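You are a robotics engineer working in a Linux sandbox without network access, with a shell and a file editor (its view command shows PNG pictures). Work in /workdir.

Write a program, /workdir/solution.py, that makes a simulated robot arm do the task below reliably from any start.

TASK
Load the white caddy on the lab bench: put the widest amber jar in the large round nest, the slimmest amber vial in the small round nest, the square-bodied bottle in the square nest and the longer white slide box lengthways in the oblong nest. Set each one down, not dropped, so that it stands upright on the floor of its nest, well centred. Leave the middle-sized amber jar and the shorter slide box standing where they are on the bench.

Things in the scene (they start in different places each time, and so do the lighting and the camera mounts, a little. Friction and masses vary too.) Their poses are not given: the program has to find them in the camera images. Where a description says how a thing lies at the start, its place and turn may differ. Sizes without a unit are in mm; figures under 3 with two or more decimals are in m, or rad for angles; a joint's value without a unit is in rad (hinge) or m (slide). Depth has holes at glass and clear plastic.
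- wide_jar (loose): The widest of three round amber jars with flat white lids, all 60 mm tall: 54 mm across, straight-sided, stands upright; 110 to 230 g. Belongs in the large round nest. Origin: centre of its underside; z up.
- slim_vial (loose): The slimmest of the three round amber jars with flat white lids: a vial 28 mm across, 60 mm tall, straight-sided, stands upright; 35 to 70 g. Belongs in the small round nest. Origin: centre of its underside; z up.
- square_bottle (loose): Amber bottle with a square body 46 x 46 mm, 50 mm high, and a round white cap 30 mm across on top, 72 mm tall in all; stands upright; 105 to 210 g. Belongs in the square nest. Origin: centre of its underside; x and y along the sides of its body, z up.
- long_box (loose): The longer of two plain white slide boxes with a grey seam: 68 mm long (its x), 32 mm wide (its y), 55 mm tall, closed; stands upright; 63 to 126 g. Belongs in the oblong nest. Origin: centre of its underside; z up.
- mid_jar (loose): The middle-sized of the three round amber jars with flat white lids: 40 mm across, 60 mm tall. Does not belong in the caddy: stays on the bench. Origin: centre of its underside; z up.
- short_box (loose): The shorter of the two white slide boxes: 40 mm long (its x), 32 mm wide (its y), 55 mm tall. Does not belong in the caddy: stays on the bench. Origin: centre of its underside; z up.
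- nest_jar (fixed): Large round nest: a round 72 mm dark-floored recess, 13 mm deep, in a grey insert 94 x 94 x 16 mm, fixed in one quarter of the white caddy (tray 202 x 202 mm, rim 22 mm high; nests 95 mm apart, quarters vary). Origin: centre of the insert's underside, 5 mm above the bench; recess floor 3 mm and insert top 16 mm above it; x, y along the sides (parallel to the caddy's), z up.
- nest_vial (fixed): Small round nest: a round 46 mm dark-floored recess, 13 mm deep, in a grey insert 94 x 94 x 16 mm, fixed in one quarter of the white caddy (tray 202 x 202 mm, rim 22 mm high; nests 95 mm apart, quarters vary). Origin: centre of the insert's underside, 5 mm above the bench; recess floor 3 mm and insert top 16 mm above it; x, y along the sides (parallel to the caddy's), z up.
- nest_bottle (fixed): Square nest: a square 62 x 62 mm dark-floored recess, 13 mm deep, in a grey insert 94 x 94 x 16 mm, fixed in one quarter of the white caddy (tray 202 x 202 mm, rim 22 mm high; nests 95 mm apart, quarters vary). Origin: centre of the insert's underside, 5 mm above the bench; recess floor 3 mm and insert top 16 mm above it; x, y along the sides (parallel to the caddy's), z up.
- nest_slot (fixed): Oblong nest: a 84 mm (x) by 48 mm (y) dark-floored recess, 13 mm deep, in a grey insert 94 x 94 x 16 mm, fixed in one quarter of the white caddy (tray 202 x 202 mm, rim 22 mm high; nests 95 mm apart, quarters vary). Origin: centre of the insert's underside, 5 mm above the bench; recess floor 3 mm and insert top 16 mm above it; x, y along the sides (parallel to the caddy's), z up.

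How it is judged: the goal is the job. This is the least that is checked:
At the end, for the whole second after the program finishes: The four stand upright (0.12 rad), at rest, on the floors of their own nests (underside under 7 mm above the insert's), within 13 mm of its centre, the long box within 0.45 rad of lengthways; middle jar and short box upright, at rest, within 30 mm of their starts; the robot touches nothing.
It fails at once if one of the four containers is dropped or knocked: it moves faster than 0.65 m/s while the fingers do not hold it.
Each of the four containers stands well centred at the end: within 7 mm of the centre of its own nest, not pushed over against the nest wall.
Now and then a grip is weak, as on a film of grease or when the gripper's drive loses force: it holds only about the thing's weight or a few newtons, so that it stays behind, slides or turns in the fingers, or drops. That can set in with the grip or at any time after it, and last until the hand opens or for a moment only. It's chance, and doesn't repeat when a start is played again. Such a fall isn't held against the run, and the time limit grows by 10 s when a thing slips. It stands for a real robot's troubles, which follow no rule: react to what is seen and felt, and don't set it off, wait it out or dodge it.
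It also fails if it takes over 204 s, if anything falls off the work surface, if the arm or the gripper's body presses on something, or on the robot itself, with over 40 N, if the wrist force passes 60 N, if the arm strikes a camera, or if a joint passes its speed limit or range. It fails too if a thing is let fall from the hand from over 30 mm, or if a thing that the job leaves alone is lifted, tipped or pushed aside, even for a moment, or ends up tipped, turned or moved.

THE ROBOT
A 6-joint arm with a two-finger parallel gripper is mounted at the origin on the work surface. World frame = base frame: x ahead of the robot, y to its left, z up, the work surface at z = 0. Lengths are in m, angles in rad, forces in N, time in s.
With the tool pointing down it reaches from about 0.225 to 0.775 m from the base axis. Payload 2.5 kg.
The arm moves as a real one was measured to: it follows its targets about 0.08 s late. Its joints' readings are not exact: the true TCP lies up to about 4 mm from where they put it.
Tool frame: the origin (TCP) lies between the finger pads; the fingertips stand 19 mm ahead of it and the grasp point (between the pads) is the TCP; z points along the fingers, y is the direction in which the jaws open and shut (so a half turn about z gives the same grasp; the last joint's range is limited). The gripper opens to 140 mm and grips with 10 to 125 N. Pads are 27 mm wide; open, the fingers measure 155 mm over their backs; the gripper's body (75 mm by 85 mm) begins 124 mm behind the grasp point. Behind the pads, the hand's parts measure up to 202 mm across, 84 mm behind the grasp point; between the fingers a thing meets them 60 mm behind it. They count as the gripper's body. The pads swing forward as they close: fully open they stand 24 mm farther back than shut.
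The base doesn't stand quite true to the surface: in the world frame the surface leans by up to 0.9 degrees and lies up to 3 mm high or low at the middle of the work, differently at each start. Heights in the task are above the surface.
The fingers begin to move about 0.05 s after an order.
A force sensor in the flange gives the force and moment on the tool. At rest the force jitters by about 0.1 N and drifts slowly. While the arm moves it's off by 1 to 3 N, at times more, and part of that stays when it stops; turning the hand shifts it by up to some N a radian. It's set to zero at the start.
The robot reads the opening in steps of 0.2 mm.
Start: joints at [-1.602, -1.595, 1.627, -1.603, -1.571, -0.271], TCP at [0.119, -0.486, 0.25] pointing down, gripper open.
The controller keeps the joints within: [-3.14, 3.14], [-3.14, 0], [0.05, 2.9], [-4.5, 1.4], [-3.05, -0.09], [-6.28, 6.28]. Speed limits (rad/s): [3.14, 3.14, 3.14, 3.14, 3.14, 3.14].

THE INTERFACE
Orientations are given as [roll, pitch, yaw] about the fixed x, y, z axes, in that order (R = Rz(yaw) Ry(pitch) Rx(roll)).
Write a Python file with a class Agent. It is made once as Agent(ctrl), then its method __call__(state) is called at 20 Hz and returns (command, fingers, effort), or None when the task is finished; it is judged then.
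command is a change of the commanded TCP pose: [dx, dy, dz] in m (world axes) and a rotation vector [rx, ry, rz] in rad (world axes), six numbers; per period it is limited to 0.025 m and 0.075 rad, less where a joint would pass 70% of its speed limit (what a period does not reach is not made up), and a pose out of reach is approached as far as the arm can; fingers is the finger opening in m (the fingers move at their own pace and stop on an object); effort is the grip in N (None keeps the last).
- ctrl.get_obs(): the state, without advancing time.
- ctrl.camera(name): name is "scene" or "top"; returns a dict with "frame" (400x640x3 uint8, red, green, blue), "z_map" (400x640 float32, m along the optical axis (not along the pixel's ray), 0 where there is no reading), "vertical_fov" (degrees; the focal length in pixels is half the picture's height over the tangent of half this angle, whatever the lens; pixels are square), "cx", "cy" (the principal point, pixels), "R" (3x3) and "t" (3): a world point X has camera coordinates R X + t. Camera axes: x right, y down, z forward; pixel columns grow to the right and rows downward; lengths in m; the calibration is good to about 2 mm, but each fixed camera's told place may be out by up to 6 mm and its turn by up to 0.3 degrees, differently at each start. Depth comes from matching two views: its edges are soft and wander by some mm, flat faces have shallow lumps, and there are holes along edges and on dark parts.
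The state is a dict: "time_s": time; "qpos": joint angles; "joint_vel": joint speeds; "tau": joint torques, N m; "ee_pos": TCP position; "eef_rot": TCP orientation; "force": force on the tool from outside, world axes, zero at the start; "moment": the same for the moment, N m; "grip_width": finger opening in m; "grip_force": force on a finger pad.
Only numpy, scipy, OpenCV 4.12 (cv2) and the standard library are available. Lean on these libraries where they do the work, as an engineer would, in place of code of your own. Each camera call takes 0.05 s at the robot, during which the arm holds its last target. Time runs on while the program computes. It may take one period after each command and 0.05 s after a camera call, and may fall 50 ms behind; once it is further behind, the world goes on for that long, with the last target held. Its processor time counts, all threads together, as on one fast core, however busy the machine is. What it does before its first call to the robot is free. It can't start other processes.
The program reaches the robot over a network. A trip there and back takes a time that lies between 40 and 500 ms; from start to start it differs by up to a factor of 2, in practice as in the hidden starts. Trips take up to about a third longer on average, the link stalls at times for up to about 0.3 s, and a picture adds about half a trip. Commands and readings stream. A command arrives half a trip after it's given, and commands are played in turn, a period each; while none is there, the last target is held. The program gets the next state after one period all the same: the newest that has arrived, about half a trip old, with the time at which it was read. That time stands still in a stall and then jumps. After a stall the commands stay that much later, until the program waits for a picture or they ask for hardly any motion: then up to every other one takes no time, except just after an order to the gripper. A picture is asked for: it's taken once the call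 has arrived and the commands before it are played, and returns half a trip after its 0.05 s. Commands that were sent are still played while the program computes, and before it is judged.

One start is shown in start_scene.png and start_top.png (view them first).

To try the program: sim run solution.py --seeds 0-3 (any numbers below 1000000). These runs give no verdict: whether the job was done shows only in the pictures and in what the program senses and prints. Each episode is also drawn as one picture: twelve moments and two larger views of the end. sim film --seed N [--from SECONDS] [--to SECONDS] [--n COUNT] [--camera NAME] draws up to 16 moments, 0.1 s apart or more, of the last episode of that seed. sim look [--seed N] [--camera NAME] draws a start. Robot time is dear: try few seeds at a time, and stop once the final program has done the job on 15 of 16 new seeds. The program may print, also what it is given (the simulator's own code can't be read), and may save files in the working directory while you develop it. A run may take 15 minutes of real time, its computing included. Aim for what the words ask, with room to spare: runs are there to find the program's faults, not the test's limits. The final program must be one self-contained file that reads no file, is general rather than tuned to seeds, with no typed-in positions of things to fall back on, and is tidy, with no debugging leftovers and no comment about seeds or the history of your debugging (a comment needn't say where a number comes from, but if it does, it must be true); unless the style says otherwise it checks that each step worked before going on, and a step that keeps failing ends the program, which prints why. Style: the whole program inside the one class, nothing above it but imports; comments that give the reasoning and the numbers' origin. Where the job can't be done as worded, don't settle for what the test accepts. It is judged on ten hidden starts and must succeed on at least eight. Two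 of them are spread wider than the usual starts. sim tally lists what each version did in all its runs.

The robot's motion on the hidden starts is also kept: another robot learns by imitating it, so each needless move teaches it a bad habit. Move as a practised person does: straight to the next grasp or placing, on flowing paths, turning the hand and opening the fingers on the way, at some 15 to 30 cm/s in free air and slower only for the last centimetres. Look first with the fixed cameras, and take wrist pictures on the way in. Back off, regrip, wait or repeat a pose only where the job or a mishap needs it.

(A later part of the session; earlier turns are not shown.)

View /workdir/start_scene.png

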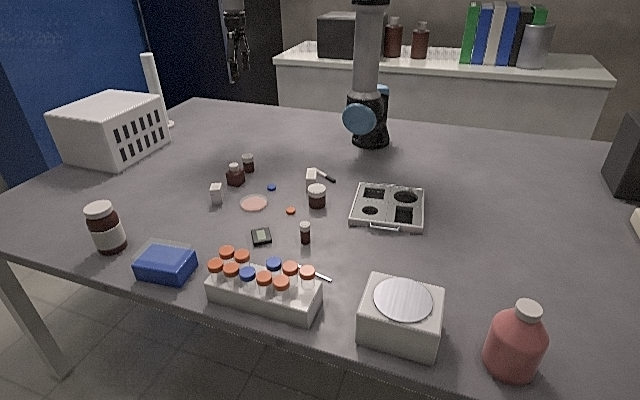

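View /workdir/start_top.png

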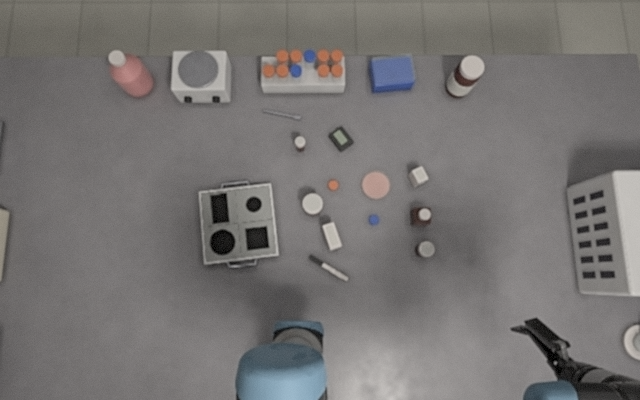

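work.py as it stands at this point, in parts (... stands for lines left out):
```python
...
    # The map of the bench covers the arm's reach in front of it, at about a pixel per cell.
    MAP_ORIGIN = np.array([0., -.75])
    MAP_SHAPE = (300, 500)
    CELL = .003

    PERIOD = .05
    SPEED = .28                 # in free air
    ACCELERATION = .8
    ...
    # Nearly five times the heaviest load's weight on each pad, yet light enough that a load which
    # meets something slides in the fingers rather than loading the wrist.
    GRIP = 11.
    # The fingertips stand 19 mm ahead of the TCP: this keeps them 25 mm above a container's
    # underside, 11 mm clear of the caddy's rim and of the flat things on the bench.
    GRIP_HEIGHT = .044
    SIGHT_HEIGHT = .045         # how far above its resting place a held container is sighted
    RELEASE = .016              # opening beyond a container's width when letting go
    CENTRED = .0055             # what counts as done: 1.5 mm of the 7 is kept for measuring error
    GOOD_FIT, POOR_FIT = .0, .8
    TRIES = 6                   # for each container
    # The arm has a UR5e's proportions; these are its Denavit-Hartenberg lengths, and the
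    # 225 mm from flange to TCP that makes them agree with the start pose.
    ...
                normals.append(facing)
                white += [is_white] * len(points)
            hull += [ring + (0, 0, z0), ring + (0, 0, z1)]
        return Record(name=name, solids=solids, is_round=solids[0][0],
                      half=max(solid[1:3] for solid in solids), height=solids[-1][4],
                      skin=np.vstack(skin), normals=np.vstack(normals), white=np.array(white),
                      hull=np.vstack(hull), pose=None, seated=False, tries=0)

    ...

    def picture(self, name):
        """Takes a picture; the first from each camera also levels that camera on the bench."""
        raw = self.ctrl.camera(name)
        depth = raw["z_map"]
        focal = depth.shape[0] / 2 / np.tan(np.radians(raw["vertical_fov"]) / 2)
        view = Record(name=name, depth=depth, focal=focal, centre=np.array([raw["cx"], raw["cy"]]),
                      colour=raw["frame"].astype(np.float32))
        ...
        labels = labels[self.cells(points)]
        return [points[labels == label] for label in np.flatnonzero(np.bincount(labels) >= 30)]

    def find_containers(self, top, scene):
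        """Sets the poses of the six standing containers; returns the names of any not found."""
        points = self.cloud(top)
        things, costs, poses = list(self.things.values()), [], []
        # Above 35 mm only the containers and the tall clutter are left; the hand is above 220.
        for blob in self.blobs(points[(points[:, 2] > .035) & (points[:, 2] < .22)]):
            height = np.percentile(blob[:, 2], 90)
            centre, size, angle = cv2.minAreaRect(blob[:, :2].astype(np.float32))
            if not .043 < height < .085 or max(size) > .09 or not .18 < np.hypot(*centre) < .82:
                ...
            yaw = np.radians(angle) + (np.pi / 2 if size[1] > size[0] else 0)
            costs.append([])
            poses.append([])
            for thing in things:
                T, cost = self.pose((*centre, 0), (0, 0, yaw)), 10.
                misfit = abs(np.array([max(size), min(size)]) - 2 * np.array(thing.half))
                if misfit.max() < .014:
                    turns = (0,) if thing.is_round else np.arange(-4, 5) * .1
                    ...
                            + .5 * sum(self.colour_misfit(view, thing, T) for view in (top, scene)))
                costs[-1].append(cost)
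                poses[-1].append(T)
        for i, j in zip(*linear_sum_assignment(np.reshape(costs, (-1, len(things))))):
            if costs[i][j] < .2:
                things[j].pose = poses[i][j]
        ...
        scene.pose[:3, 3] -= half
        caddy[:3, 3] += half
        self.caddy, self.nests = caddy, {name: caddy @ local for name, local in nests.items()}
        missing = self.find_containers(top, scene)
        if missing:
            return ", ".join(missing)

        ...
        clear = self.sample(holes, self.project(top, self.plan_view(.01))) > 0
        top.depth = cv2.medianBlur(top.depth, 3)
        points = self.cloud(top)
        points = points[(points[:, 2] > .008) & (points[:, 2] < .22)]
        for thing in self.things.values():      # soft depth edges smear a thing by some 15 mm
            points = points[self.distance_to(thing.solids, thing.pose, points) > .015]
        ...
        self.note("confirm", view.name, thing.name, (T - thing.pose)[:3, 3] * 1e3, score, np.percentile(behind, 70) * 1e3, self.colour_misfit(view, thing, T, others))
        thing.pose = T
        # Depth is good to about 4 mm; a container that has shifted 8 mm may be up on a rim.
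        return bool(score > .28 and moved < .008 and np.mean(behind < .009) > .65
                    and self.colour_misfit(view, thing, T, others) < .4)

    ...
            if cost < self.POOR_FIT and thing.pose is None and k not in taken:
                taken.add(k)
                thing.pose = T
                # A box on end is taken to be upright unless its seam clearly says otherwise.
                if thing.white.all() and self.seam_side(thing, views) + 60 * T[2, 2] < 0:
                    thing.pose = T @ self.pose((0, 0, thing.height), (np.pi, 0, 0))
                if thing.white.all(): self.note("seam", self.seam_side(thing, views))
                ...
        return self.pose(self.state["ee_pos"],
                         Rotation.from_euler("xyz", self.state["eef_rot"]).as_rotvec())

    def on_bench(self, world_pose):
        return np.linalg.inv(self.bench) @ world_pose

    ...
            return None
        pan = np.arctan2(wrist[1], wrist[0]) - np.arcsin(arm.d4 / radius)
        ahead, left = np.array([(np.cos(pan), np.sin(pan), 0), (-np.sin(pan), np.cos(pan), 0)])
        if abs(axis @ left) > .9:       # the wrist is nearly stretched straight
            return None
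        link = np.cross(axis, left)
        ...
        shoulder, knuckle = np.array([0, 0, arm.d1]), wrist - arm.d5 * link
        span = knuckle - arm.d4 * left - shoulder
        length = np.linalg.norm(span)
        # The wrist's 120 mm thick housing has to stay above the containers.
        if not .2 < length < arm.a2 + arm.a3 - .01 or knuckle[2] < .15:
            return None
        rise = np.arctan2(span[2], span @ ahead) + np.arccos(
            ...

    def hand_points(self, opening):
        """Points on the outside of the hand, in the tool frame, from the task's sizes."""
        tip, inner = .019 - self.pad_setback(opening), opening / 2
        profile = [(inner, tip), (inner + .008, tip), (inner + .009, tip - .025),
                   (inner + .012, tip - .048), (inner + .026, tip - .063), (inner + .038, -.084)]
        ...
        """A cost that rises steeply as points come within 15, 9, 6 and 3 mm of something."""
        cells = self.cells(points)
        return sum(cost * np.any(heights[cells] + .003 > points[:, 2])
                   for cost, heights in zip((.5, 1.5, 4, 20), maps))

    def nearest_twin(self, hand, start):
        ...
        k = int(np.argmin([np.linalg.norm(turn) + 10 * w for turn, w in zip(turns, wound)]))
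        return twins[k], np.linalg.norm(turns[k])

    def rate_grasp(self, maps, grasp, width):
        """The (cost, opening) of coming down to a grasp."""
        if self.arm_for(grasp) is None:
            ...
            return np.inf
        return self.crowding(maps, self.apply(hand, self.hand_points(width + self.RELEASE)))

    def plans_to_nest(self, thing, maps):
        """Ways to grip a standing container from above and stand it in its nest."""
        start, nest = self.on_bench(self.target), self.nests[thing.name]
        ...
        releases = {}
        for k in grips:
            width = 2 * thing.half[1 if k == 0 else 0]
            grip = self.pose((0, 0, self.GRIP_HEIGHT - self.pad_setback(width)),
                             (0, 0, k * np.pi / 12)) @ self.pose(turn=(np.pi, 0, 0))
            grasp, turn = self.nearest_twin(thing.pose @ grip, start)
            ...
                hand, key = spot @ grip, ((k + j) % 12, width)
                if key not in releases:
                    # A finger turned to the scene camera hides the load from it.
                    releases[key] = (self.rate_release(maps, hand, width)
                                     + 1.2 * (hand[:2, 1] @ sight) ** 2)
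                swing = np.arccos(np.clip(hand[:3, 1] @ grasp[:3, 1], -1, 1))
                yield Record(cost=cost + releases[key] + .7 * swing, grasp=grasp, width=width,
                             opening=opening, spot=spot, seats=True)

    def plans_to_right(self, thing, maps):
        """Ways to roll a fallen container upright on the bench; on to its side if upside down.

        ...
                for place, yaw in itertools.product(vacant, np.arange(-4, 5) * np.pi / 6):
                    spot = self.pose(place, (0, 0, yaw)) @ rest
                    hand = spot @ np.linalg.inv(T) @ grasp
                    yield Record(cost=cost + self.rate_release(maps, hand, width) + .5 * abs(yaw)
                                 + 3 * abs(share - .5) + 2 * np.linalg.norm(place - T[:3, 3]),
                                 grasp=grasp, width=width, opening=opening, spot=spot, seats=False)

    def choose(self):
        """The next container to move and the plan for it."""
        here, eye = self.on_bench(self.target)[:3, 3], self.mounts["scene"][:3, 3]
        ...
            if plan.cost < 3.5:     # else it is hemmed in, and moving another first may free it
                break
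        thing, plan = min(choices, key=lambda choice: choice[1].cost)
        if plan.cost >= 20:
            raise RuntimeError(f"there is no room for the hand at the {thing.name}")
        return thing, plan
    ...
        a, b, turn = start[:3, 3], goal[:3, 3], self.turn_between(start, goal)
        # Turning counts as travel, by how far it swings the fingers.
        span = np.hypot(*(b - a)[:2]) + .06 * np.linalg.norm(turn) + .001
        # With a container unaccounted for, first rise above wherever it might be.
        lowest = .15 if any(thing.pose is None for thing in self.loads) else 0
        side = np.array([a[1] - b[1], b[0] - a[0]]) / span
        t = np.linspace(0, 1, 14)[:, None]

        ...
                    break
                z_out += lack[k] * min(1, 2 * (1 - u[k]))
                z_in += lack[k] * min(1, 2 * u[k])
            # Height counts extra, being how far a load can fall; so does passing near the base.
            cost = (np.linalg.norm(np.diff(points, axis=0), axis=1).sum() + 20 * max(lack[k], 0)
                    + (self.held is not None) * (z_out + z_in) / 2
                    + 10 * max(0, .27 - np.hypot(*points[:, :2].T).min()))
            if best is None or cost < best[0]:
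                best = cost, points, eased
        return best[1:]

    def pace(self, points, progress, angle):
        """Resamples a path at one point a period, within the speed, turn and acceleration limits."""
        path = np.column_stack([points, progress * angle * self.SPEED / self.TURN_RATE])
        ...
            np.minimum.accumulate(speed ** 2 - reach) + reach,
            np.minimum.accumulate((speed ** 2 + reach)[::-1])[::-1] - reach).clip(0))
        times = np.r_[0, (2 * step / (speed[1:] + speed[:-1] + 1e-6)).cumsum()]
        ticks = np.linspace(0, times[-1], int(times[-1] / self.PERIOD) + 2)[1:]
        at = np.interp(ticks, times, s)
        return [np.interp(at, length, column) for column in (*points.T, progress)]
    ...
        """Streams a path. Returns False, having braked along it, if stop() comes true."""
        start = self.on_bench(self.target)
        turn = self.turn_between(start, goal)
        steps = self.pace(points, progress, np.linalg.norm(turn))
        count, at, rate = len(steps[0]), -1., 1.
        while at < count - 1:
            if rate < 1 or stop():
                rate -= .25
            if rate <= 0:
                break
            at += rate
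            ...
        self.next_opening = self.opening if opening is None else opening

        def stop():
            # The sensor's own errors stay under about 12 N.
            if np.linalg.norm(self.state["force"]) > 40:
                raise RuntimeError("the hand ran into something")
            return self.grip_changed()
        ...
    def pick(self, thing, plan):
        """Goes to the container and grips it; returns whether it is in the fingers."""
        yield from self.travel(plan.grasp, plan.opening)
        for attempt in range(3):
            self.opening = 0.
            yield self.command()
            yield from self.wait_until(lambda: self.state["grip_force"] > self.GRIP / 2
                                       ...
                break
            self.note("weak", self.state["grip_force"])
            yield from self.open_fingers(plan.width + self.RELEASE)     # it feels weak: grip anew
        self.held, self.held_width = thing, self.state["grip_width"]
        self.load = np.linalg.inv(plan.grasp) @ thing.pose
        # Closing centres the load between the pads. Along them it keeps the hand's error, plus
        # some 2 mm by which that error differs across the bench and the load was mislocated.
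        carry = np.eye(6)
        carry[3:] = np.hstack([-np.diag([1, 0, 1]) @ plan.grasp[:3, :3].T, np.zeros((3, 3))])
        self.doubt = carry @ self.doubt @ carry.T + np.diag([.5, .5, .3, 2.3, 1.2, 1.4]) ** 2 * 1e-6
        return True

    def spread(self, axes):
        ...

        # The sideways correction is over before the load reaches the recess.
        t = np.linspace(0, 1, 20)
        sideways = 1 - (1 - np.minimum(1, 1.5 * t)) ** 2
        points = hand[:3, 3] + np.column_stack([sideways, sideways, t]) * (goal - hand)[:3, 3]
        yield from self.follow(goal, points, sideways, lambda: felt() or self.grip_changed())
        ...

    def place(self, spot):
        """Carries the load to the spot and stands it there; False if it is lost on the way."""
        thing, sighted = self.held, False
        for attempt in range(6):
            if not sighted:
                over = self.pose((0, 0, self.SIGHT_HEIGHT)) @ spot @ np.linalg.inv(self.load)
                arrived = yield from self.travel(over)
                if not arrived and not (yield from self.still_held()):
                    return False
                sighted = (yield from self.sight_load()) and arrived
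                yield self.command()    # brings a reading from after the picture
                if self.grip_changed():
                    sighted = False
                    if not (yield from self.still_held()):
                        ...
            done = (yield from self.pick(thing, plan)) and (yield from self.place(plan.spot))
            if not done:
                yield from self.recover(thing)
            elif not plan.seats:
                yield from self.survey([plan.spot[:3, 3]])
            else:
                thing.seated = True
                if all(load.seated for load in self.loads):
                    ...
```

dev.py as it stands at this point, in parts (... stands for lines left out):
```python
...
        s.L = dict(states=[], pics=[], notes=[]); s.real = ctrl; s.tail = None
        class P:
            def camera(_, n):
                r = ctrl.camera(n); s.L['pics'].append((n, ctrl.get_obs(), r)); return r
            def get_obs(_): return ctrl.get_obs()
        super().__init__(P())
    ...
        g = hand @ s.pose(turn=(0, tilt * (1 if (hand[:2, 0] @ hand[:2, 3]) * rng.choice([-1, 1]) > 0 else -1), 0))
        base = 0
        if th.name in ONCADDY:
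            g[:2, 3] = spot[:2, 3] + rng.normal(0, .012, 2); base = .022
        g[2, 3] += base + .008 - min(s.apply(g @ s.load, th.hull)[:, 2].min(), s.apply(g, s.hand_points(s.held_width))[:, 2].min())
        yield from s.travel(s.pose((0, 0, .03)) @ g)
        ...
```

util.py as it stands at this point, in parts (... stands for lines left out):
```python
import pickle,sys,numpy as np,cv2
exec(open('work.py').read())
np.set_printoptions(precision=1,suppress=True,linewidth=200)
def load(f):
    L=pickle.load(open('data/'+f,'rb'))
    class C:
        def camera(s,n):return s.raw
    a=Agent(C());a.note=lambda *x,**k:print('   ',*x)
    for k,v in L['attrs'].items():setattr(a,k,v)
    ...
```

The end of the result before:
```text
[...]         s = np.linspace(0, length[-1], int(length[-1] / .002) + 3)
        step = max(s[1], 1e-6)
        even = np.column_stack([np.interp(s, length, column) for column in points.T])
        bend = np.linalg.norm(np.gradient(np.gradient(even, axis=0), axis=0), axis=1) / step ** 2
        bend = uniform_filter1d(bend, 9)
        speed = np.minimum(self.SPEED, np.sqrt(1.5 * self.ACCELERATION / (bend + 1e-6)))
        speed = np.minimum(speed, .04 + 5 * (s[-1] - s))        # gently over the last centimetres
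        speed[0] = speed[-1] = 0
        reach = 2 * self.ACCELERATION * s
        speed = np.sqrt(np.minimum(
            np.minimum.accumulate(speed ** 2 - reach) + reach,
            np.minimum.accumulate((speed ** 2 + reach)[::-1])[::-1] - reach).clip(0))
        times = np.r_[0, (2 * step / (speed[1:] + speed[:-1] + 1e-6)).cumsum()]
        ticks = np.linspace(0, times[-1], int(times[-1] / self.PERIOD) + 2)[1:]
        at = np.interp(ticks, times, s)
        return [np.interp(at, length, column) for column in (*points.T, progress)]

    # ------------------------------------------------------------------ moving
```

```bash
cd /workdir; python3 - <<'E'
s=open('work.py').read()
def rep(a,b):
    global s
    assert a in s,a
    s=s.replace(a,b)
def between(a,b,new):
    global s
    i=s.index(a);j=s.index(b,i);s=s[:i]+new+s[j:]
between("    # The fingertips stand 19 mm ahead","    RELEASE =",'''    TIP = .019                  # how far the fingertips stand ahead of the TCP
    # The fingertips' height above a container's underside: deep enough for a load to slide some
    # 30 mm and still be held, and 8 mm clear of the caddy's rim when it is set down.
    TIP_HEIGHT = .022
''')
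rep("    GOOD_FIT, POOR_FIT = .0, .8\n","    # Misfits measured on fallen containers: the true pose about -0.3, other objects over 1.\n    GOOD_FIT, POOR_FIT = -.1, .8\n")
rep("self.GRIP_HEIGHT - self.pad_setback(width)","self.TIP_HEIGHT + self.TIP - self.pad_setback(width)")
rep("tip, inner = .019 -","tip, inner = self.TIP -")
rep('''        return Record(name=name, solids=solids, is_round=solids[0][0],
                      half=max(solid[1:3] for solid in solids), height=solids[-1][4],
''','''        widest = max(solids, key=lambda solid: solid[1])        # the part that the pads grip
        return Record(name=name, solids=solids, is_round=widest[0], half=widest[1:3],
                      shoulder=widest[4], height=solids[-1][4],
''')
rep('''                over = self.pose((0, 0, self.SIGHT_HEIGHT)) @ spot @ np.linalg.inv(self.load)
''','''                over = self.pose((0, 0, hover)) @ spot @ np.linalg.inv(self.load)
''')
rep('''        thing, sighted = self.held, False
''','''        thing, sighted = self.held, False
        # It is sighted from so low that, should it slide, it stands before it leaves the pads.
        # From higher, the fingers could shut above it and be driven down on to its top.
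        hover = thing.shoulder - self.TIP_HEIGHT - .002
''')
rep("sideways = 1 - (1 - np.minimum(1, 1.5 * t)) ** 2","sideways = 1 - (1 - np.minimum(1, 2 * t)) ** 2")
# confirm thresholds
rep("score > .28 and moved < .008 and np.mean(behind < .009) > .65","score > .22 and moved < .008 and np.mean(behind < .011) > .65")
# blobs at two levels
between("    def find_containers(","            height = np.percentile(blob",'''    def find_containers(self, top, scene, level):
        """Sets the poses of the six standing containers; returns the names of any not found."""
        points = self.cloud(top)
        things, costs, poses = list(self.things.values()), [], []
        for blob in self.blobs(points[(points[:, 2] > level) & (points[:, 2] < self.CEILING)]):
''')
rep('''        for i, j in zip(*linear_sum_assignment(np.reshape(costs''','''        for thing in things:
            thing.pose = None
        for i, j in zip(*linear_sum_assignment(np.reshape(costs''')
rep('''        missing = self.find_containers(top, scene)
''','''        # Above 35 mm only the containers and the tall clutter are left. Should two of them run
        # together there, they part again just under the bottle's 50 mm shoulder.
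        missing = self.find_containers(top, scene, .035) and self.find_containers(top, scene, .044)
''')
rep("(points[:, 2] < .22)]\n        for thing","(points[:, 2] < self.CEILING)]\n        for thing")
rep("    CELL = .003\n","    CELL = .003\n    CEILING = .22               # what is higher at the start is the robot\n")
rep("self.seam_side(thing, views) + 60 * T[2, 2] < 0","self.seam_side(thing, views) + 10 * T[2, 2] < 0")
rep("unless its seam clearly says otherwise","unless its seam says otherwise")
rep('''            elif not plan.seats:
''','''            elif not plan.seats:
                thing.pose = None       # found afresh, to be sure which way up it now is
''')
# wrist clearance
between("    def rate_grasp(","    def plans_to_nest(",'''    def rate_pose(self, maps, hand, opening):
        """The cost of having the hand here: its crowding, and that of the wrist's 120 mm housings."""
        joints = self.arm_for(hand)
        if joints is None:
            return np.inf
        wrist = joints[2:5, None] + self.grid(.06, .06) - (0, 0, .06)
        return self.crowding(maps, np.vstack([self.apply(hand, self.hand_points(opening)), *wrist]))

    def rate_grasp(self, maps, grasp, width):
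        """The (cost, opening) of coming down to a grasp."""
        # 16 mm a side is four times the doubt about the hand's place; 11 will do if crowded.
        return min((extra + self.rate_pose(maps, grasp, width + room), width + room)
                   for extra, room in ((0, .032), (1.2, .022)))

''')
rep("self.rate_release(maps, hand, width)\n","self.rate_pose(maps, hand, width + self.RELEASE)\n")
rep('''        # The wrist's 120 mm thick housing has to stay above the containers.
        if not .2 < length < arm.a2 + arm.a3 - .01 or knuckle[2] < .15:''','''        # A wrist lower than 150 mm would put the forearm among the containers.
        if not .2 < length < arm.a2 + arm.a3 - .01 or knuckle[2] < .15:''')
rep("abs(axis @ left) > .9:","abs(axis @ left) > .88:")
between("    def plans_to_right(","    def choose(",'''    def rolls(self, thing):
        """Ways to roll a fallen container in the jaws: (jaw axis, width, angle, extra cost).

        Upright is the aim. Laying it on its side is the first half of turning it over, or a way
        to bring it out of a place where the hand cannot lean.
        """
        T = thing.pose
        across = np.cross(T[:3, 2], (0, 0, 1))
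        if not thing.is_round:
            jaws = [(sign * T[:3, k], 2 * thing.half[k]) for k in (0, 1) for sign in (1, -1)]
        elif np.linalg.norm(across) > .3:
            jaws = [(across / np.linalg.norm(across), 2 * thing.half[0])]
        else:
            jaws = [(T[:3, :2] @ (np.cos(a), np.sin(a)), 2 * thing.half[0])
                    for a in np.arange(8) * np.pi / 4]
        for axis, width in jaws:
            lean = np.arctan2(np.cross(axis, T[:3, 2])[2], T[2, 2]) % (2 * np.pi)
            for angle, extra in ((lean, 0), (lean - np.pi / 2, 6)):
                if abs(axis[2]) < .72 and abs(angle) < 2.1:
                    yield axis, width, angle, extra + 4 * abs(axis[2])

    def plans_to_right(self, thing, maps):
        """Ways to roll a fallen container and set it down on a vacant spot of the bench.

        The hand takes a share of the roll as a lean one way when gripping, and the rest as a
        lean the other way when letting go.
        """
        start, T, up = self.on_bench(self.target), thing.pose, np.array([0, 0, 1.])
        vacant = [spot for spot in self.spare_spots
                  if all(self.distance_to(*other, spot + .02 * up) > .045
                         for other in self.others(thing))]
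        vacant = sorted(vacant, key=lambda spot: np.linalg.norm(spot - T[:3, 3]))[:3]
        for axis, width, angle, extra in self.rolls(thing):
            flat = np.cross(up, axis) / np.hypot(*axis[:2])
            down, level = np.eye(4), np.eye(4)
            down[:3, :3] = np.column_stack([flat, axis, np.cross(flat, axis)])
            level[:3, :3] = np.column_stack([flat, np.cross(flat, up), -up])
            # The container as it will rest: rolled about the jaws, and the jaws then levelled.
            rest = level @ down.T @ self.pose(turn=angle * axis) @ T
            rest[:3, 3] = 0
            rest[2, 3] = -self.apply(rest, thing.hull)[:, 2].min()
            for share in (.5, .35, .65, .2) if abs(angle) > .5 else (.5,):
                options = []
                for lift in (0, .005, .01, .015):
                    grasp = self.pose(turn=-share * angle * axis) @ down
                    grasp[:3, 3] = self.apply(T, .034 * up) + lift * up
                    # A leaning pad's corner is 23 mm below the TCP: keep it off the bench.
                    lack = max(0, .029 - (rest @ np.linalg.inv(T) @ grasp)[2, 3])
                    grasp[:3, 3] += lack * T[:3, :3] @ rest[2, :3]
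                    grasp, turn = self.nearest_twin(grasp, start)
                    cost, opening = self.rate_grasp(maps, grasp, width)
                    cost += extra + 3 * abs(share - .5) + 60 * lift + .3 * turn
                    options.append((cost + 20 * (grasp[2, 3] < .027), opening, grasp))
                cost, opening, grasp = min(options, key=lambda option: option[0])
                if cost >= self.BLOCKED:
                    continue
                for place, yaw in itertools.product(vacant, np.arange(-4, 5) * np.pi / 6):
                    spot = self.pose(place, (0, 0, yaw)) @ rest
                    release = self.rate_pose(maps, spot @ np.linalg.inv(T) @ grasp, width + self.RELEASE)
                    yield Record(cost=cost + release + .5 * abs(yaw) + 2 * np.linalg.norm(place - T[:3, 3]),
                                 grasp=grasp, width=width, opening=opening, spot=spot, seats=False)

''')
rep("zip((.5, 1.5, 4, 20), maps)","zip((.5, 1.5, 4, self.BLOCKED), maps)")
rep("if plan.cost >= 20:","if plan.cost >= self.BLOCKED:");rep("cost + 20 * (grasp[2, 3]","cost + self.BLOCKED * (grasp[2, 3]")
rep("    TRIES =","    BLOCKED = 20                # the cost of a hand pose that would touch something\n    TRIES =")
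rep('''        # With a container unaccounted for, first rise above wherever it might be.
        lowest = .15 if any(thing.pose is None for thing in self.loads) else 0
''','''        lowest = 0
        if any(thing.pose is None for thing in self.loads):
            lowest = .15        # above wherever a container that is unaccounted for might be
        elif self.held is not None and span > .03:
            lowest = .115       # lift before moving off, so as not to drag a load that stays behind
''')
rep('''            # Height counts extra, being how far a load can fall; so does passing near the base.
''','''            # Height counts extra, being how far a load can fall; so does a wrist near the base.
            wrist = points - self.ARM.d6 * turned[:, :, 2]
''')
rep("np.hypot(*points[:, :2].T).min()","np.hypot(*wrist[:, :2].T).min()")
rep("def pace(self, points, progress, angle):","def pace(self, points, progress, angle, slowness):")
rep("int(times[-1] / self.PERIOD) + 2","int(slowness * times[-1] / self.PERIOD) + 2")
rep('''        steps = self.pace(points, progress, np.linalg.norm(turn))
''','''        # A leaning hand swings the wrist about; more slowly, the joints stay within their speeds.
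        leaning = max(start[2, 2], goal[2, 2]) > -.95
        steps = self.pace(points, progress, np.linalg.norm(turn), 1.6 if leaning else 1)
''')
rep("rate -= .25","rate -= 1 / 3");rep("if rate <= 0:","if rate < .01:")
rep('''            # The sensor's own errors stay under about 12 N.
            if np.linalg.norm(self.state["force"]) > 40:''','''            if np.linalg.norm(self.state["force"]) > 50:        # just short of the 60 N limit''')
rep('''        raw = self.ctrl.camera(name)
''','''        raw = self.ctrl.camera(name)
        self.take_stock()
''')
rep('''    def on_bench(''','''    def take_stock(self):
        """After a picture all commands have been played, so the arm should be at its target.

        What the controller cuts from a command is not made up; if so, go on from where it is.
        """
        self.state = self.ctrl.get_obs()
        pose = self.measured()
        astray = (np.linalg.norm((pose - self.target)[:3, 3]) > .003
                  or np.linalg.norm(self.turn_between(pose, self.target)) > .02)
        if astray and np.abs(self.state["joint_vel"]).max() < .02:
            self.note("resync", (pose - self.target)[:3, 3] * 1e3)
            self.target = pose

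    def on_bench(''')
rep('''                yield self.command()    # brings a reading from after the picture
''','')
between("        for attempt in range(3):\n            self.opening = 0.","        self.held, self.held_width = thing",'''
        def firm():
            return self.state["grip_force"] > self.GRIP / 2

        def excess():
            return self.state["grip_width"] - plan.width

        for _ in range(3):
            self.opening = 0.
            yield from self.wait_until(lambda: firm() or excess() < .003, 2)
            if not firm() or abs(excess()) > .0015:
                yield from self.fingers_stopped()
            if firm() and abs(excess()) < .005:
                break
            missed = abs(excess()) > .005
            self.note("missed" if missed else "weak", self.state["grip_width"], self.state["grip_force"])
            self.opening = max(plan.opening, self.state["grip_width"] + .01)
            yield from self.wait_until(lambda: self.state["grip_width"] > self.opening - .003, 3)
            if missed:
                return False
        else:                   # a grip that feels weak is taken anew, but not for ever
            return False
''')
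rep('''        self.doubt = carry @ self.doubt @ carry.T + np.diag([.5, .5, .3, 2.3, 1.2, 1.4]) ** 2 * 1e-6
''','''        fresh = [.5, .5, .3, 2.3, 1.2, 1.4] if plan.seats else [.5, .5, .3, 3, 5, 3]      # mm
        self.doubt = carry @ self.doubt @ carry.T + np.diag(fresh) ** 2 * 1e-6
''')
rep("and the load was mislocated.\n","and the load was mislocated.\n        # With the hand leaning, the wrist is far from its usual place and the error differs more.\n")
open('work.py','w').write(s)
w=open('wrap.txt').read()
w=w.replace("s.L['pics'].append((n, ctrl.get_obs(), r))","s.L['pics'].append((n, ctrl.get_obs(), dict(r, z_map=(r['z_map'].clip(0, 3) * 20000).astype('u2'))))")
open('wrap.txt','w').write(w)
u=open('util.py').read()
u=u.replace("def camera(s,n):return s.raw","def camera(s,n):return dict(s.raw,z_map=(s.raw['z_map']/20000).astype('f4')) if s.raw['z_map'].dtype=='u2' else s.raw").replace("np.set_print","Agent.take_stock=lambda s:None\nnp.set_print")
open('util.py','w').write(u)
i=open('inject.txt').read()
i=i.replace("        base = 0\n","        if th.name == 'long_box': g = hand @ s.pose(turn=(.65, 0, 0))\n        base = 0\n")
open('inject.txt','w').write(i)
E
(cat work.py wrap.txt inject.txt; echo "TILT=dict(wide_jar=.3,slim_vial=.6,square_bottle=.5,long_box=1.05);ONCADDY=('wide_jar','slim_vial','square_bottle')") | sed 's/rng.normal(0, .012, 2)/rng.choice([-1,1],2)*.011/' > dev2.py; sim run dev2.py --seeds 7; cat work.py wrap.txt > dev.py;  sim run dev.py --seeds 8-11 | grep -v confirm
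```

```text
seed 7: ran (171.9 s, 3.57 s of it while the program computed)
  peaks (forces smoothed over 0.04 s; joint_speed as a share of its limit): {'wrist_N': 20.45, 'joint_speed': 0.44}
  printed:
    1.19 plan square_bottle 0.809 0.078 True
    13.04 confirm scene square_bottle [10.5 -0.5  0. ] 0.248 31.991 0.134
    16.51 confirm top wide_jar [0. 0. 0.] 0.532 5.703 0.000
    16.51 confirm top slim_vial [-0.5  0.   0. ] 0.514 11.472 0.000
    16.51 confirm top long_box [0. 0. 0.] 0.474 5.424 0.000
    16.51 fits square_bottle [('-0.40', '0.93', 16), ('-0.37', '0.93', 15), ('0.50', '-1.00', 80), ('0.50', '-1.00', 80), ('0.55', '1.00', 8)]
    16.51 found square_bottle -0.398 [516.85 238.92  16.46] [ 0.13 -0.34  0.93]
    16.51 plan square_bottle 1.600 0.078 True
    22.85 sight square_bottle [ 2.25 -2.25] 0.420 tilt 0 surprise 0.429
    23.88 touch 1.600
    23.96 off [1.73 0.36] [-2.31 -1.39  0.26]
    24.45 plan slim_vial 0.068 0.060 True
    37.14 confirm scene slim_vial [10.5  6.   0. ] 0.107 111.307 0.800
    40.69 confirm top wide_jar [0. 0. 0.] 0.530 6.620 0.000
    40.69 confirm top square_bottle [-1. -3.  0.] 0.652 6.420 0.080
    40.69 confirm top long_box [0. 0. 0.] 0.476 6.613 0.000
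    40.69 fits slim_vial [('-0.53', '0.00', 35), ('0.11', '0.00', 35), ('0.52', '0.00', 35), ('0.54', '0.00', 35), ('0.55', '0.00', 35)]
    40.69 found slim_vial -0.528 [541.84 344.15  35.  ] [-0.93  0.37  0.  ]
    42.22 confirm top wide_jar [0. 0. 0.] 0.532 7.226 0.000
    42.22 confirm top slim_vial [ 0.  -0.5  0. ] 0.440 4.808 0.000
    42.22 confirm top square_bottle [0. 0. 0.] 0.652 6.728 0.040
    42.22 confirm top long_box [0. 0. 0.] 0.475 5.766 0.000
    42.22 plan slim_vial 2.082 0.060 False
    52.23 sight slim_vial [-8. -3.] 0.475 tilt -0.500 surprise 3.729
    54.65 sight slim_vial [-3.75 -3.75] 0.589 tilt -0.300 surprise 2.658
    56.07 sight slim_vial [-3.75  2.75] 0.360 tilt 0 surprise 4.851
    57.91 touch 0.807
    57.96 off [0.93 0.69] [-0.96 -0.44 -0.91]
    61.25 confirm top wide_jar [0. 0. 0.] 0.527 7.077 0.000
    61.25 confirm top square_bottle [0. 0. 0.] 0.652 5.618 0.040
    61.25 confirm top long_box [0. 0. 0.] 0.472 6.719 0.000
    61.25 fits slim_vial [('-0.58', '0.00', 14), ('-0.07', '0.00', 14), ('0.07', '0.00', 14), ('0.15', '0.00', 14), ('0.35', '0.00', 14)]
    61.25 found slim_vial -0.583 [ 491.63 -262.67   14.  ] [-0.94  0.34  0.  ]
    62.65 confirm top wide_jar [0. 0. 0.] 0.530 6.560 0.000
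    62.65 confirm top slim_vial [0. 0. 0.] 0.488 3.453 0.000
    62.65 confirm top square_bottle [0. 0. 0.] 0.652 8.106 0.040
    62.65 confirm top long_box [0. 0. 0.] 0.473 5.787 0.000
    62.65 plan slim_vial 2.202 0.060 False
    68.53 sight slim_vial [4.5 2.5] 0.529 tilt 0 surprise 1.476
    70.64 touch 1.150
    70.66 off [1.39 0.88] [-0.17 -0.51 -1.84]
    75.78 confirm top wide_jar [0. 0. 0.] 0.529 7.308 0.000
    75.78 confirm top square_bottle [0. 0. 0.] 0.653 8.011 0.080
    75.78 confirm top long_box [0. 0. 0.] 0.473 6.232 0.000
    75.78 fits slim_vial [('-0.50', '1.00', 0), ('1.03', '-1.00', 60), ('inf', '0.00', 47), ('inf', '0.00', 47), ('inf', '0.00', 47)]
    75.78 confirm top slim_vial [0. 0. 0.] 0.520 6.578 0.000
    75.78 found slim_vial -0.501 [ 475.34 -269.51    0.  ] [0. 0. 1.]
    75.78 plan slim_vial 0.071 0.060 True
    81.66 sight slim_vial [1.75 3.  ] 0.492 tilt 0 surprise 2.659
    82.77 touch 1.530
    82.82 off [ 1.21 -0.03] [ 0.06 -1.61 -1.88]
    83.31 plan wide_jar 0.126 0.086 True
    92.31 confirm scene wide_jar [ 5.  -1.5  0. ] 0.288 114.652 0.370
    94.94 confirm top slim_vial [-2.5 -1.   0. ] 0.541 7.413 0.000
    94.94 confirm top square_bottle [0. 0. 0.] 0.648 9.150 0.160
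    94.94 confirm top long_box [0. 0. 0.] 0.472 5.879 0.000
    94.94 fits wide_jar [('-0.53', '0.39', 31), ('-0.52', '0.38', 31), ('0.16', '0.00', 48), ('0.54', '0.00', 48), ('0.56', '0.00', 48)]
    94.94 found wide_jar -0.534 [618.46 293.03  31.4 ] [0.87 0.3  0.39]
    96.80 confirm top wide_jar [-2.   1.5  0. ] 0.364 8.638 0.020
    96.80 confirm top slim_vial [0. 0. 0.] 0.541 4.954 0.000
    96.80 confirm top square_bottle [0. 0. 0.] 0.648 6.143 0.160
    96.80 confirm top long_box [0. 0. 0.] 0.471 5.817 0.000
    96.80 plan wide_jar 1.429 0.086 False
    105.02 sight wide_jar [-0.5  5. ] 0.555 tilt -0.150 surprise 1.416
    106.53 sight wide_jar [ 0.25 -0.5 ] 0.552 tilt 0 surprise 0.000
    108.49 touch 1.922
    108.53 off [1.81 1.08] [ 0.47 -1.46 -1.45]
    113.68 confirm top slim_vial [0. 0. 0.] 0.549 6.023 0.000
    113.68 confirm top square_bottle [0. 0. 0.] 0.653 5.880 0.040
    113.68 confirm scene long_box [-5. -2.  0.] 0.378 6.117 0.000
    113.68 fits wide_jar [('-0.57', '1.00', 0), ('0.98', '-1.00', 60), ('inf', '0.00', 37), ('inf', '0.00', 37), ('inf', '0.00', 37)]
    113.68 confirm top wide_jar [0. 0. 0.] 0.526 7.338 0.000
    113.68 found wide_jar -0.570 [ 672.63 -116.31    0.  ] [0. 0. 1.]
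    113.68 plan long_box 1.400 0.064 True
    122.15 confirm scene long_box [-8.5 10.5  0. ] 0.162 119.360 0.000
    125.52 confirm top wide_jar [0. 0. 0.] 0.526 5.319 0.000
    125.52 confirm top slim_vial [0. 0. 0.] 0.552 5.639 0.000
    125.52 confirm top square_bottle [0. 0. 0.] 0.653 5.343 0.080
    125.52 fits long_box [('-0.50', '0.00', 16), ('-0.48', '0.00', 16), ('-0.25', '0.00', 16), ('-0.23', '0.00', 16), ('-0.18', '0.00', 16)]
    125.52 seam 264.88696
    125.52 found long_box -0.500 [ 449.23 -134.13   16.  ] [ 0.93 -0.37  0.  ]
    125.52 plan long_box 1.943 0.100 False
    131.12 slip 0.000 0.000
    132.38 confirm top long_box [ 9.5 10.5  0. ] 0.529 6.417 0.000
    135.72 confirm top wide_jar [0. 0. 0.] 0.526 8.051 0.000
    135.72 confirm top slim_vial [0. 0. 0.] 0.550 5.568 0.000
    135.72 confirm top square_bottle [0. 0. 0.] 0.654 4.714 0.040
    135.72 fits long_box [('-0.55', '0.00', 16), ('-0.53', '0.00', 16), ('-0.29', '0.00', 16), ('-0.29', '0.00', 16), ('-0.10', '0.00', 16)]
    135.72 seam 239.10645
    135.72 found long_box -0.554 [ 459.32 -122.34   16.  ] [ 0.93 -0.37  0.  ]
    135.72 plan long_box 1.698 0.100 False
    143.62 sight long_box [-0.25  1.  ] 0.539 tilt 0 surprise 0.130
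    145.68 touch 0.610
    145.75 off [0.69 0.45] [ 0.79 -1.36 -1.33]
    150.16 confirm top wide_jar [0. 0. 0.] 0.527 5.959 0.000
    150.16 confirm top slim_vial [0. 0. 0.] 0.550 5.354 0.000
    150.16 confirm top square_bottle [0. 0. 0.] 0.652 7.109 0.040
    150.16 fits long_box [('-0.35', '-1.00', 55), ('-0.34', '1.00', 0), ('-0.08', '-1.00', 55), ('-0.07', '1.00', 0), ('-0.06', '1.00', 0)]
    150.16 seam 187.57275
    150.16 confirm top long_box [0. 0. 0.] 0.423 6.602 0.000
    150.16 found long_box -0.346 [ 479.   -271.03    0.  ] [-0. -0.  1.]
    150.16 plan long_box 1.735 0.064 True
    156.72 sight long_box [1.75 0.75] 0.565 tilt 0 surprise 0.552
    158.00 touch 0.533
    158.02 off [0.48 0.06] [ 1.17 -1.8  -1.3 ]
    158.57 plan wide_jar 0.103 0.086 True
    164.41 sight wide_jar [0.75 0.  ] 0.520 tilt 0 surprise 0.000
    165.70 touch 0.227
    165.75 off [ 0.17 -0.01] [ 1.14 -2.05 -1.28]
    169.45 confirm top wide_jar [-2.5 -1.   0. ] 0.569 4.897 0.000
    169.45 confirm top slim_vial [0. 0. 0.] 0.552 8.604 0.000
    169.45 confirm top square_bottle [0. 0. 0.] 0.653 5.937 0.080
    169.45 confirm top long_box [-1.5  0.   0. ] 0.475 4.131 0.000
    All four containers stand in their nests.
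    168.08 END
    FINAL wide_jar [-2.5 -1. ] t0.00 s0.57 | slim_vial [-2.  -0.5] t0.00 s0.55 | square_bottle [-3. -4.] t0.05 s0.46 | long_box [-1.  0.] t0.03 s0.47
    log_19659814.pkl
seed 7 drawn, picture: /workdir/pics/film_14_7.png
1 run
seed 8: ran (38.16 s, 0.24 s of it while the program computed)
  peaks (forces smoothed over 0.04 s; joint_speed as a share of its limit): {'wrist_N': 25.0, 'joint_speed': 0.25}
  printed:
    1.09 plan wide_jar 0.712 0.086 True
    8.57 sight wide_jar [ 0.75 -1.25] 0.445 tilt 0 surprise 0.518
    9.74 touch 0.718
    9.82 off [0.68 0.08] [-0.26 -0.76  2.86]
    10.32 plan square_bottle 0.334 0.078 True
    15.96 sight square_bottle [-1.75 -0.25] 0.358 tilt 0 surprise 0.263
    17.12 touch 0.463
    17.15 off [0.38 0.07] [-1.68  0.23  2.89]
    17.76 plan slim_vial 0.094 0.060 True
    24.02 sight slim_vial [0.25 1.75] 0.462 tilt 0 surprise 0.558
    24.97 touch 2.197
    25.02 off [1.78 0.1 ] [-1.13 -0.06  2.93]
    25.52 plan long_box 1.230 0.064 True
    31.47 sight long_box [-1.5  -0.75] 0.625 tilt 0 surprise 1.178
    32.70 touch 0.148
    32.77 off [0.13 0.02] [-1.85  0.33  2.96]
    All four containers stand in their nests.
    34.86 END
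    FINAL wide_jar [ 0.5 -1. ] t0.00 s0.61 | slim_vial [-2. -2.] t0.00 s0.59 | square_bottle [-1.  -1.5] t-0.18 s0.47 | long_box [1.5 0. ] t0.02 s0.52
    log_19753471.pkl
seed 9: ran (42.88 s, 0.19 s of it while the program computed)
  peaks (forces smoothed over 0.04 s; joint_speed as a share of its limit): {'wrist_N': 16.59, 'joint_speed': 0.29}
  printed:
    1.13 plan square_bottle 0.866 0.078 True
    8.43 sight square_bottle [4.25 0.  ] 0.427 tilt 0 surprise 1.064
    10.62 touch -1.202
    10.68 off [-0.94 -0.07] [ 0.48 -3.52  3.76]
    11.20 plan wide_jar 0.412 0.086 True
    17.98 sight wide_jar [ 0.   -0.25] 0.437 tilt 0 surprise 0.000
    19.77 touch -0.503
    19.82 off [-0.4  -0.06] [ 0.24 -3.48  3.74]
    20.38 plan long_box 0.631 0.064 True
    26.98 sight long_box [-0.5  3. ] 0.565 tilt 0 surprise 2.127
    28.13 touch 0.910
    28.18 off [0.68 0.04] [ 0.97 -3.18  3.72]
    28.74 plan slim_vial 0.064 0.060 True
    34.96 sight slim_vial [0.  1.5] 0.466 tilt 0 surprise 0.522
    36.75 touch -0.104
    36.80 off [-0.08 -0.01] [ 1.01 -3.19  3.69]
    All four containers stand in their nests.
    39.16 END
    FINAL wide_jar [-0.5 -1. ] t0.00 s0.61 | slim_vial [-0.5  0. ] t0.00 s0.55 | square_bottle [1.5 0. ] t0.07 s0.45 | long_box [0.5 0.5] t0.07 s0.48
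    log_19763106.pkl
seed 10: ran (35.54 s, 0.6 s of it while the program computed)
  peaks (forces smoothed over 0.04 s; joint_speed as a share of its limit): {'wrist_N': 21.76, 'joint_speed': 0.4}
  printed:
    0.87 plan square_bottle 1.080 0.078 True
    7.58 sight square_bottle [ 1.75 -2.5 ] 0.401 tilt 0 surprise 1.297
    9.67 touch -1.827
    9.72 off [-2.33 -0.44] [-2.29 -3.47  5.72]
    10.18 plan wide_jar 0.121 0.086 True
    15.63 sight wide_jar [0.5  0.75] 0.488 tilt 0 surprise 0.429
    17.30 touch -0.629
    17.35 off [-0.51 -0.03] [-2.27 -3.72  5.68]
    17.75 plan slim_vial 0.144 0.060 True
    22.28 sight slim_vial [-0.25 -0.75] 0.462 tilt 0 surprise 0.545
    23.25 touch 1.714
    23.29 off [1.35 0.14] [-2.41 -3.56  5.76]
    23.73 plan long_box 1.604 0.064 True
    29.12 sight long_box [1.75 1.25] 0.479 tilt 0 surprise 0.670
    30.36 touch 0.035
    30.41 off [0.03 0.  ] [-1.58 -4.15  5.73]
    All four containers stand in their nests.
    32.33 END
    FINAL wide_jar [1.5 1. ] t0.00 s0.59 | slim_vial [-2.   0.5] t0.00 s0.57 | square_bottle [3.  0.5] t0.08 s0.46 | long_box [0.  0.5] t-0.03 s0.54
    log_19745561.pkl
seed 11: ran (41.49 s, 0.28 s of it while the program computed)
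  peaks (forces smoothed over 0.04 s; joint_speed as a share of its limit): {'wrist_N': 24.21, 'joint_speed': 0.26}
  printed:
    0.96 plan wide_jar 0.690 0.086 True
    8.27 sight wide_jar [-1.75  1.  ] 0.415 tilt 0 surprise 0.374
    9.48 touch 0.456
    9.53 off [0.44 0.01] [ 0.8   1.86 -2.24]
    9.98 plan long_box 0.811 0.064 True
    15.81 sight long_box [2.75 0.5 ] 0.446 tilt 0 surprise 2.520
    17.46 touch -0.465
    17.51 off [-0.42 -0.02] [ 0.98  0.55 -2.26]
    17.97 plan slim_vial 0.170 0.060 True
    26.33 sight slim_vial [3.   3.25] 0.501 tilt 0 surprise 3.962
    27.30 touch 1.698
    27.33 off [1.36 0.11] [ 2.67 -0.7  -2.24]
    27.83 plan square_bottle 0.716 0.078 True
    34.58 sight square_bottle [0.  0.5] 0.367 tilt 0 surprise 0.000
    35.92 touch -0.028
    35.98 off [-0.02  0.  ] [ 2.82 -0.72 -2.25]
    All four containers stand in their nests.
    38.12 END
    FINAL wide_jar [-2.5  0.5] t0.00 s0.51 | slim_vial [-2.  -2.5] t0.00 s0.60 | square_bottle [-1.   0.5] t-0.07 s0.43 | long_box [-0.5 -0.5] t-0.01 s0.52
    log_19752471.pkl
seed 8 drawn, picture: /workdir/pics/film_18_8.png
seed 9 drawn, picture: /workdir/pics/film_18_9.png
seed 10 drawn, picture: /workdir/pics/film_18_10.png
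seed 11 drawn, picture: /workdir/pics/film_18_11.png
4 run
```

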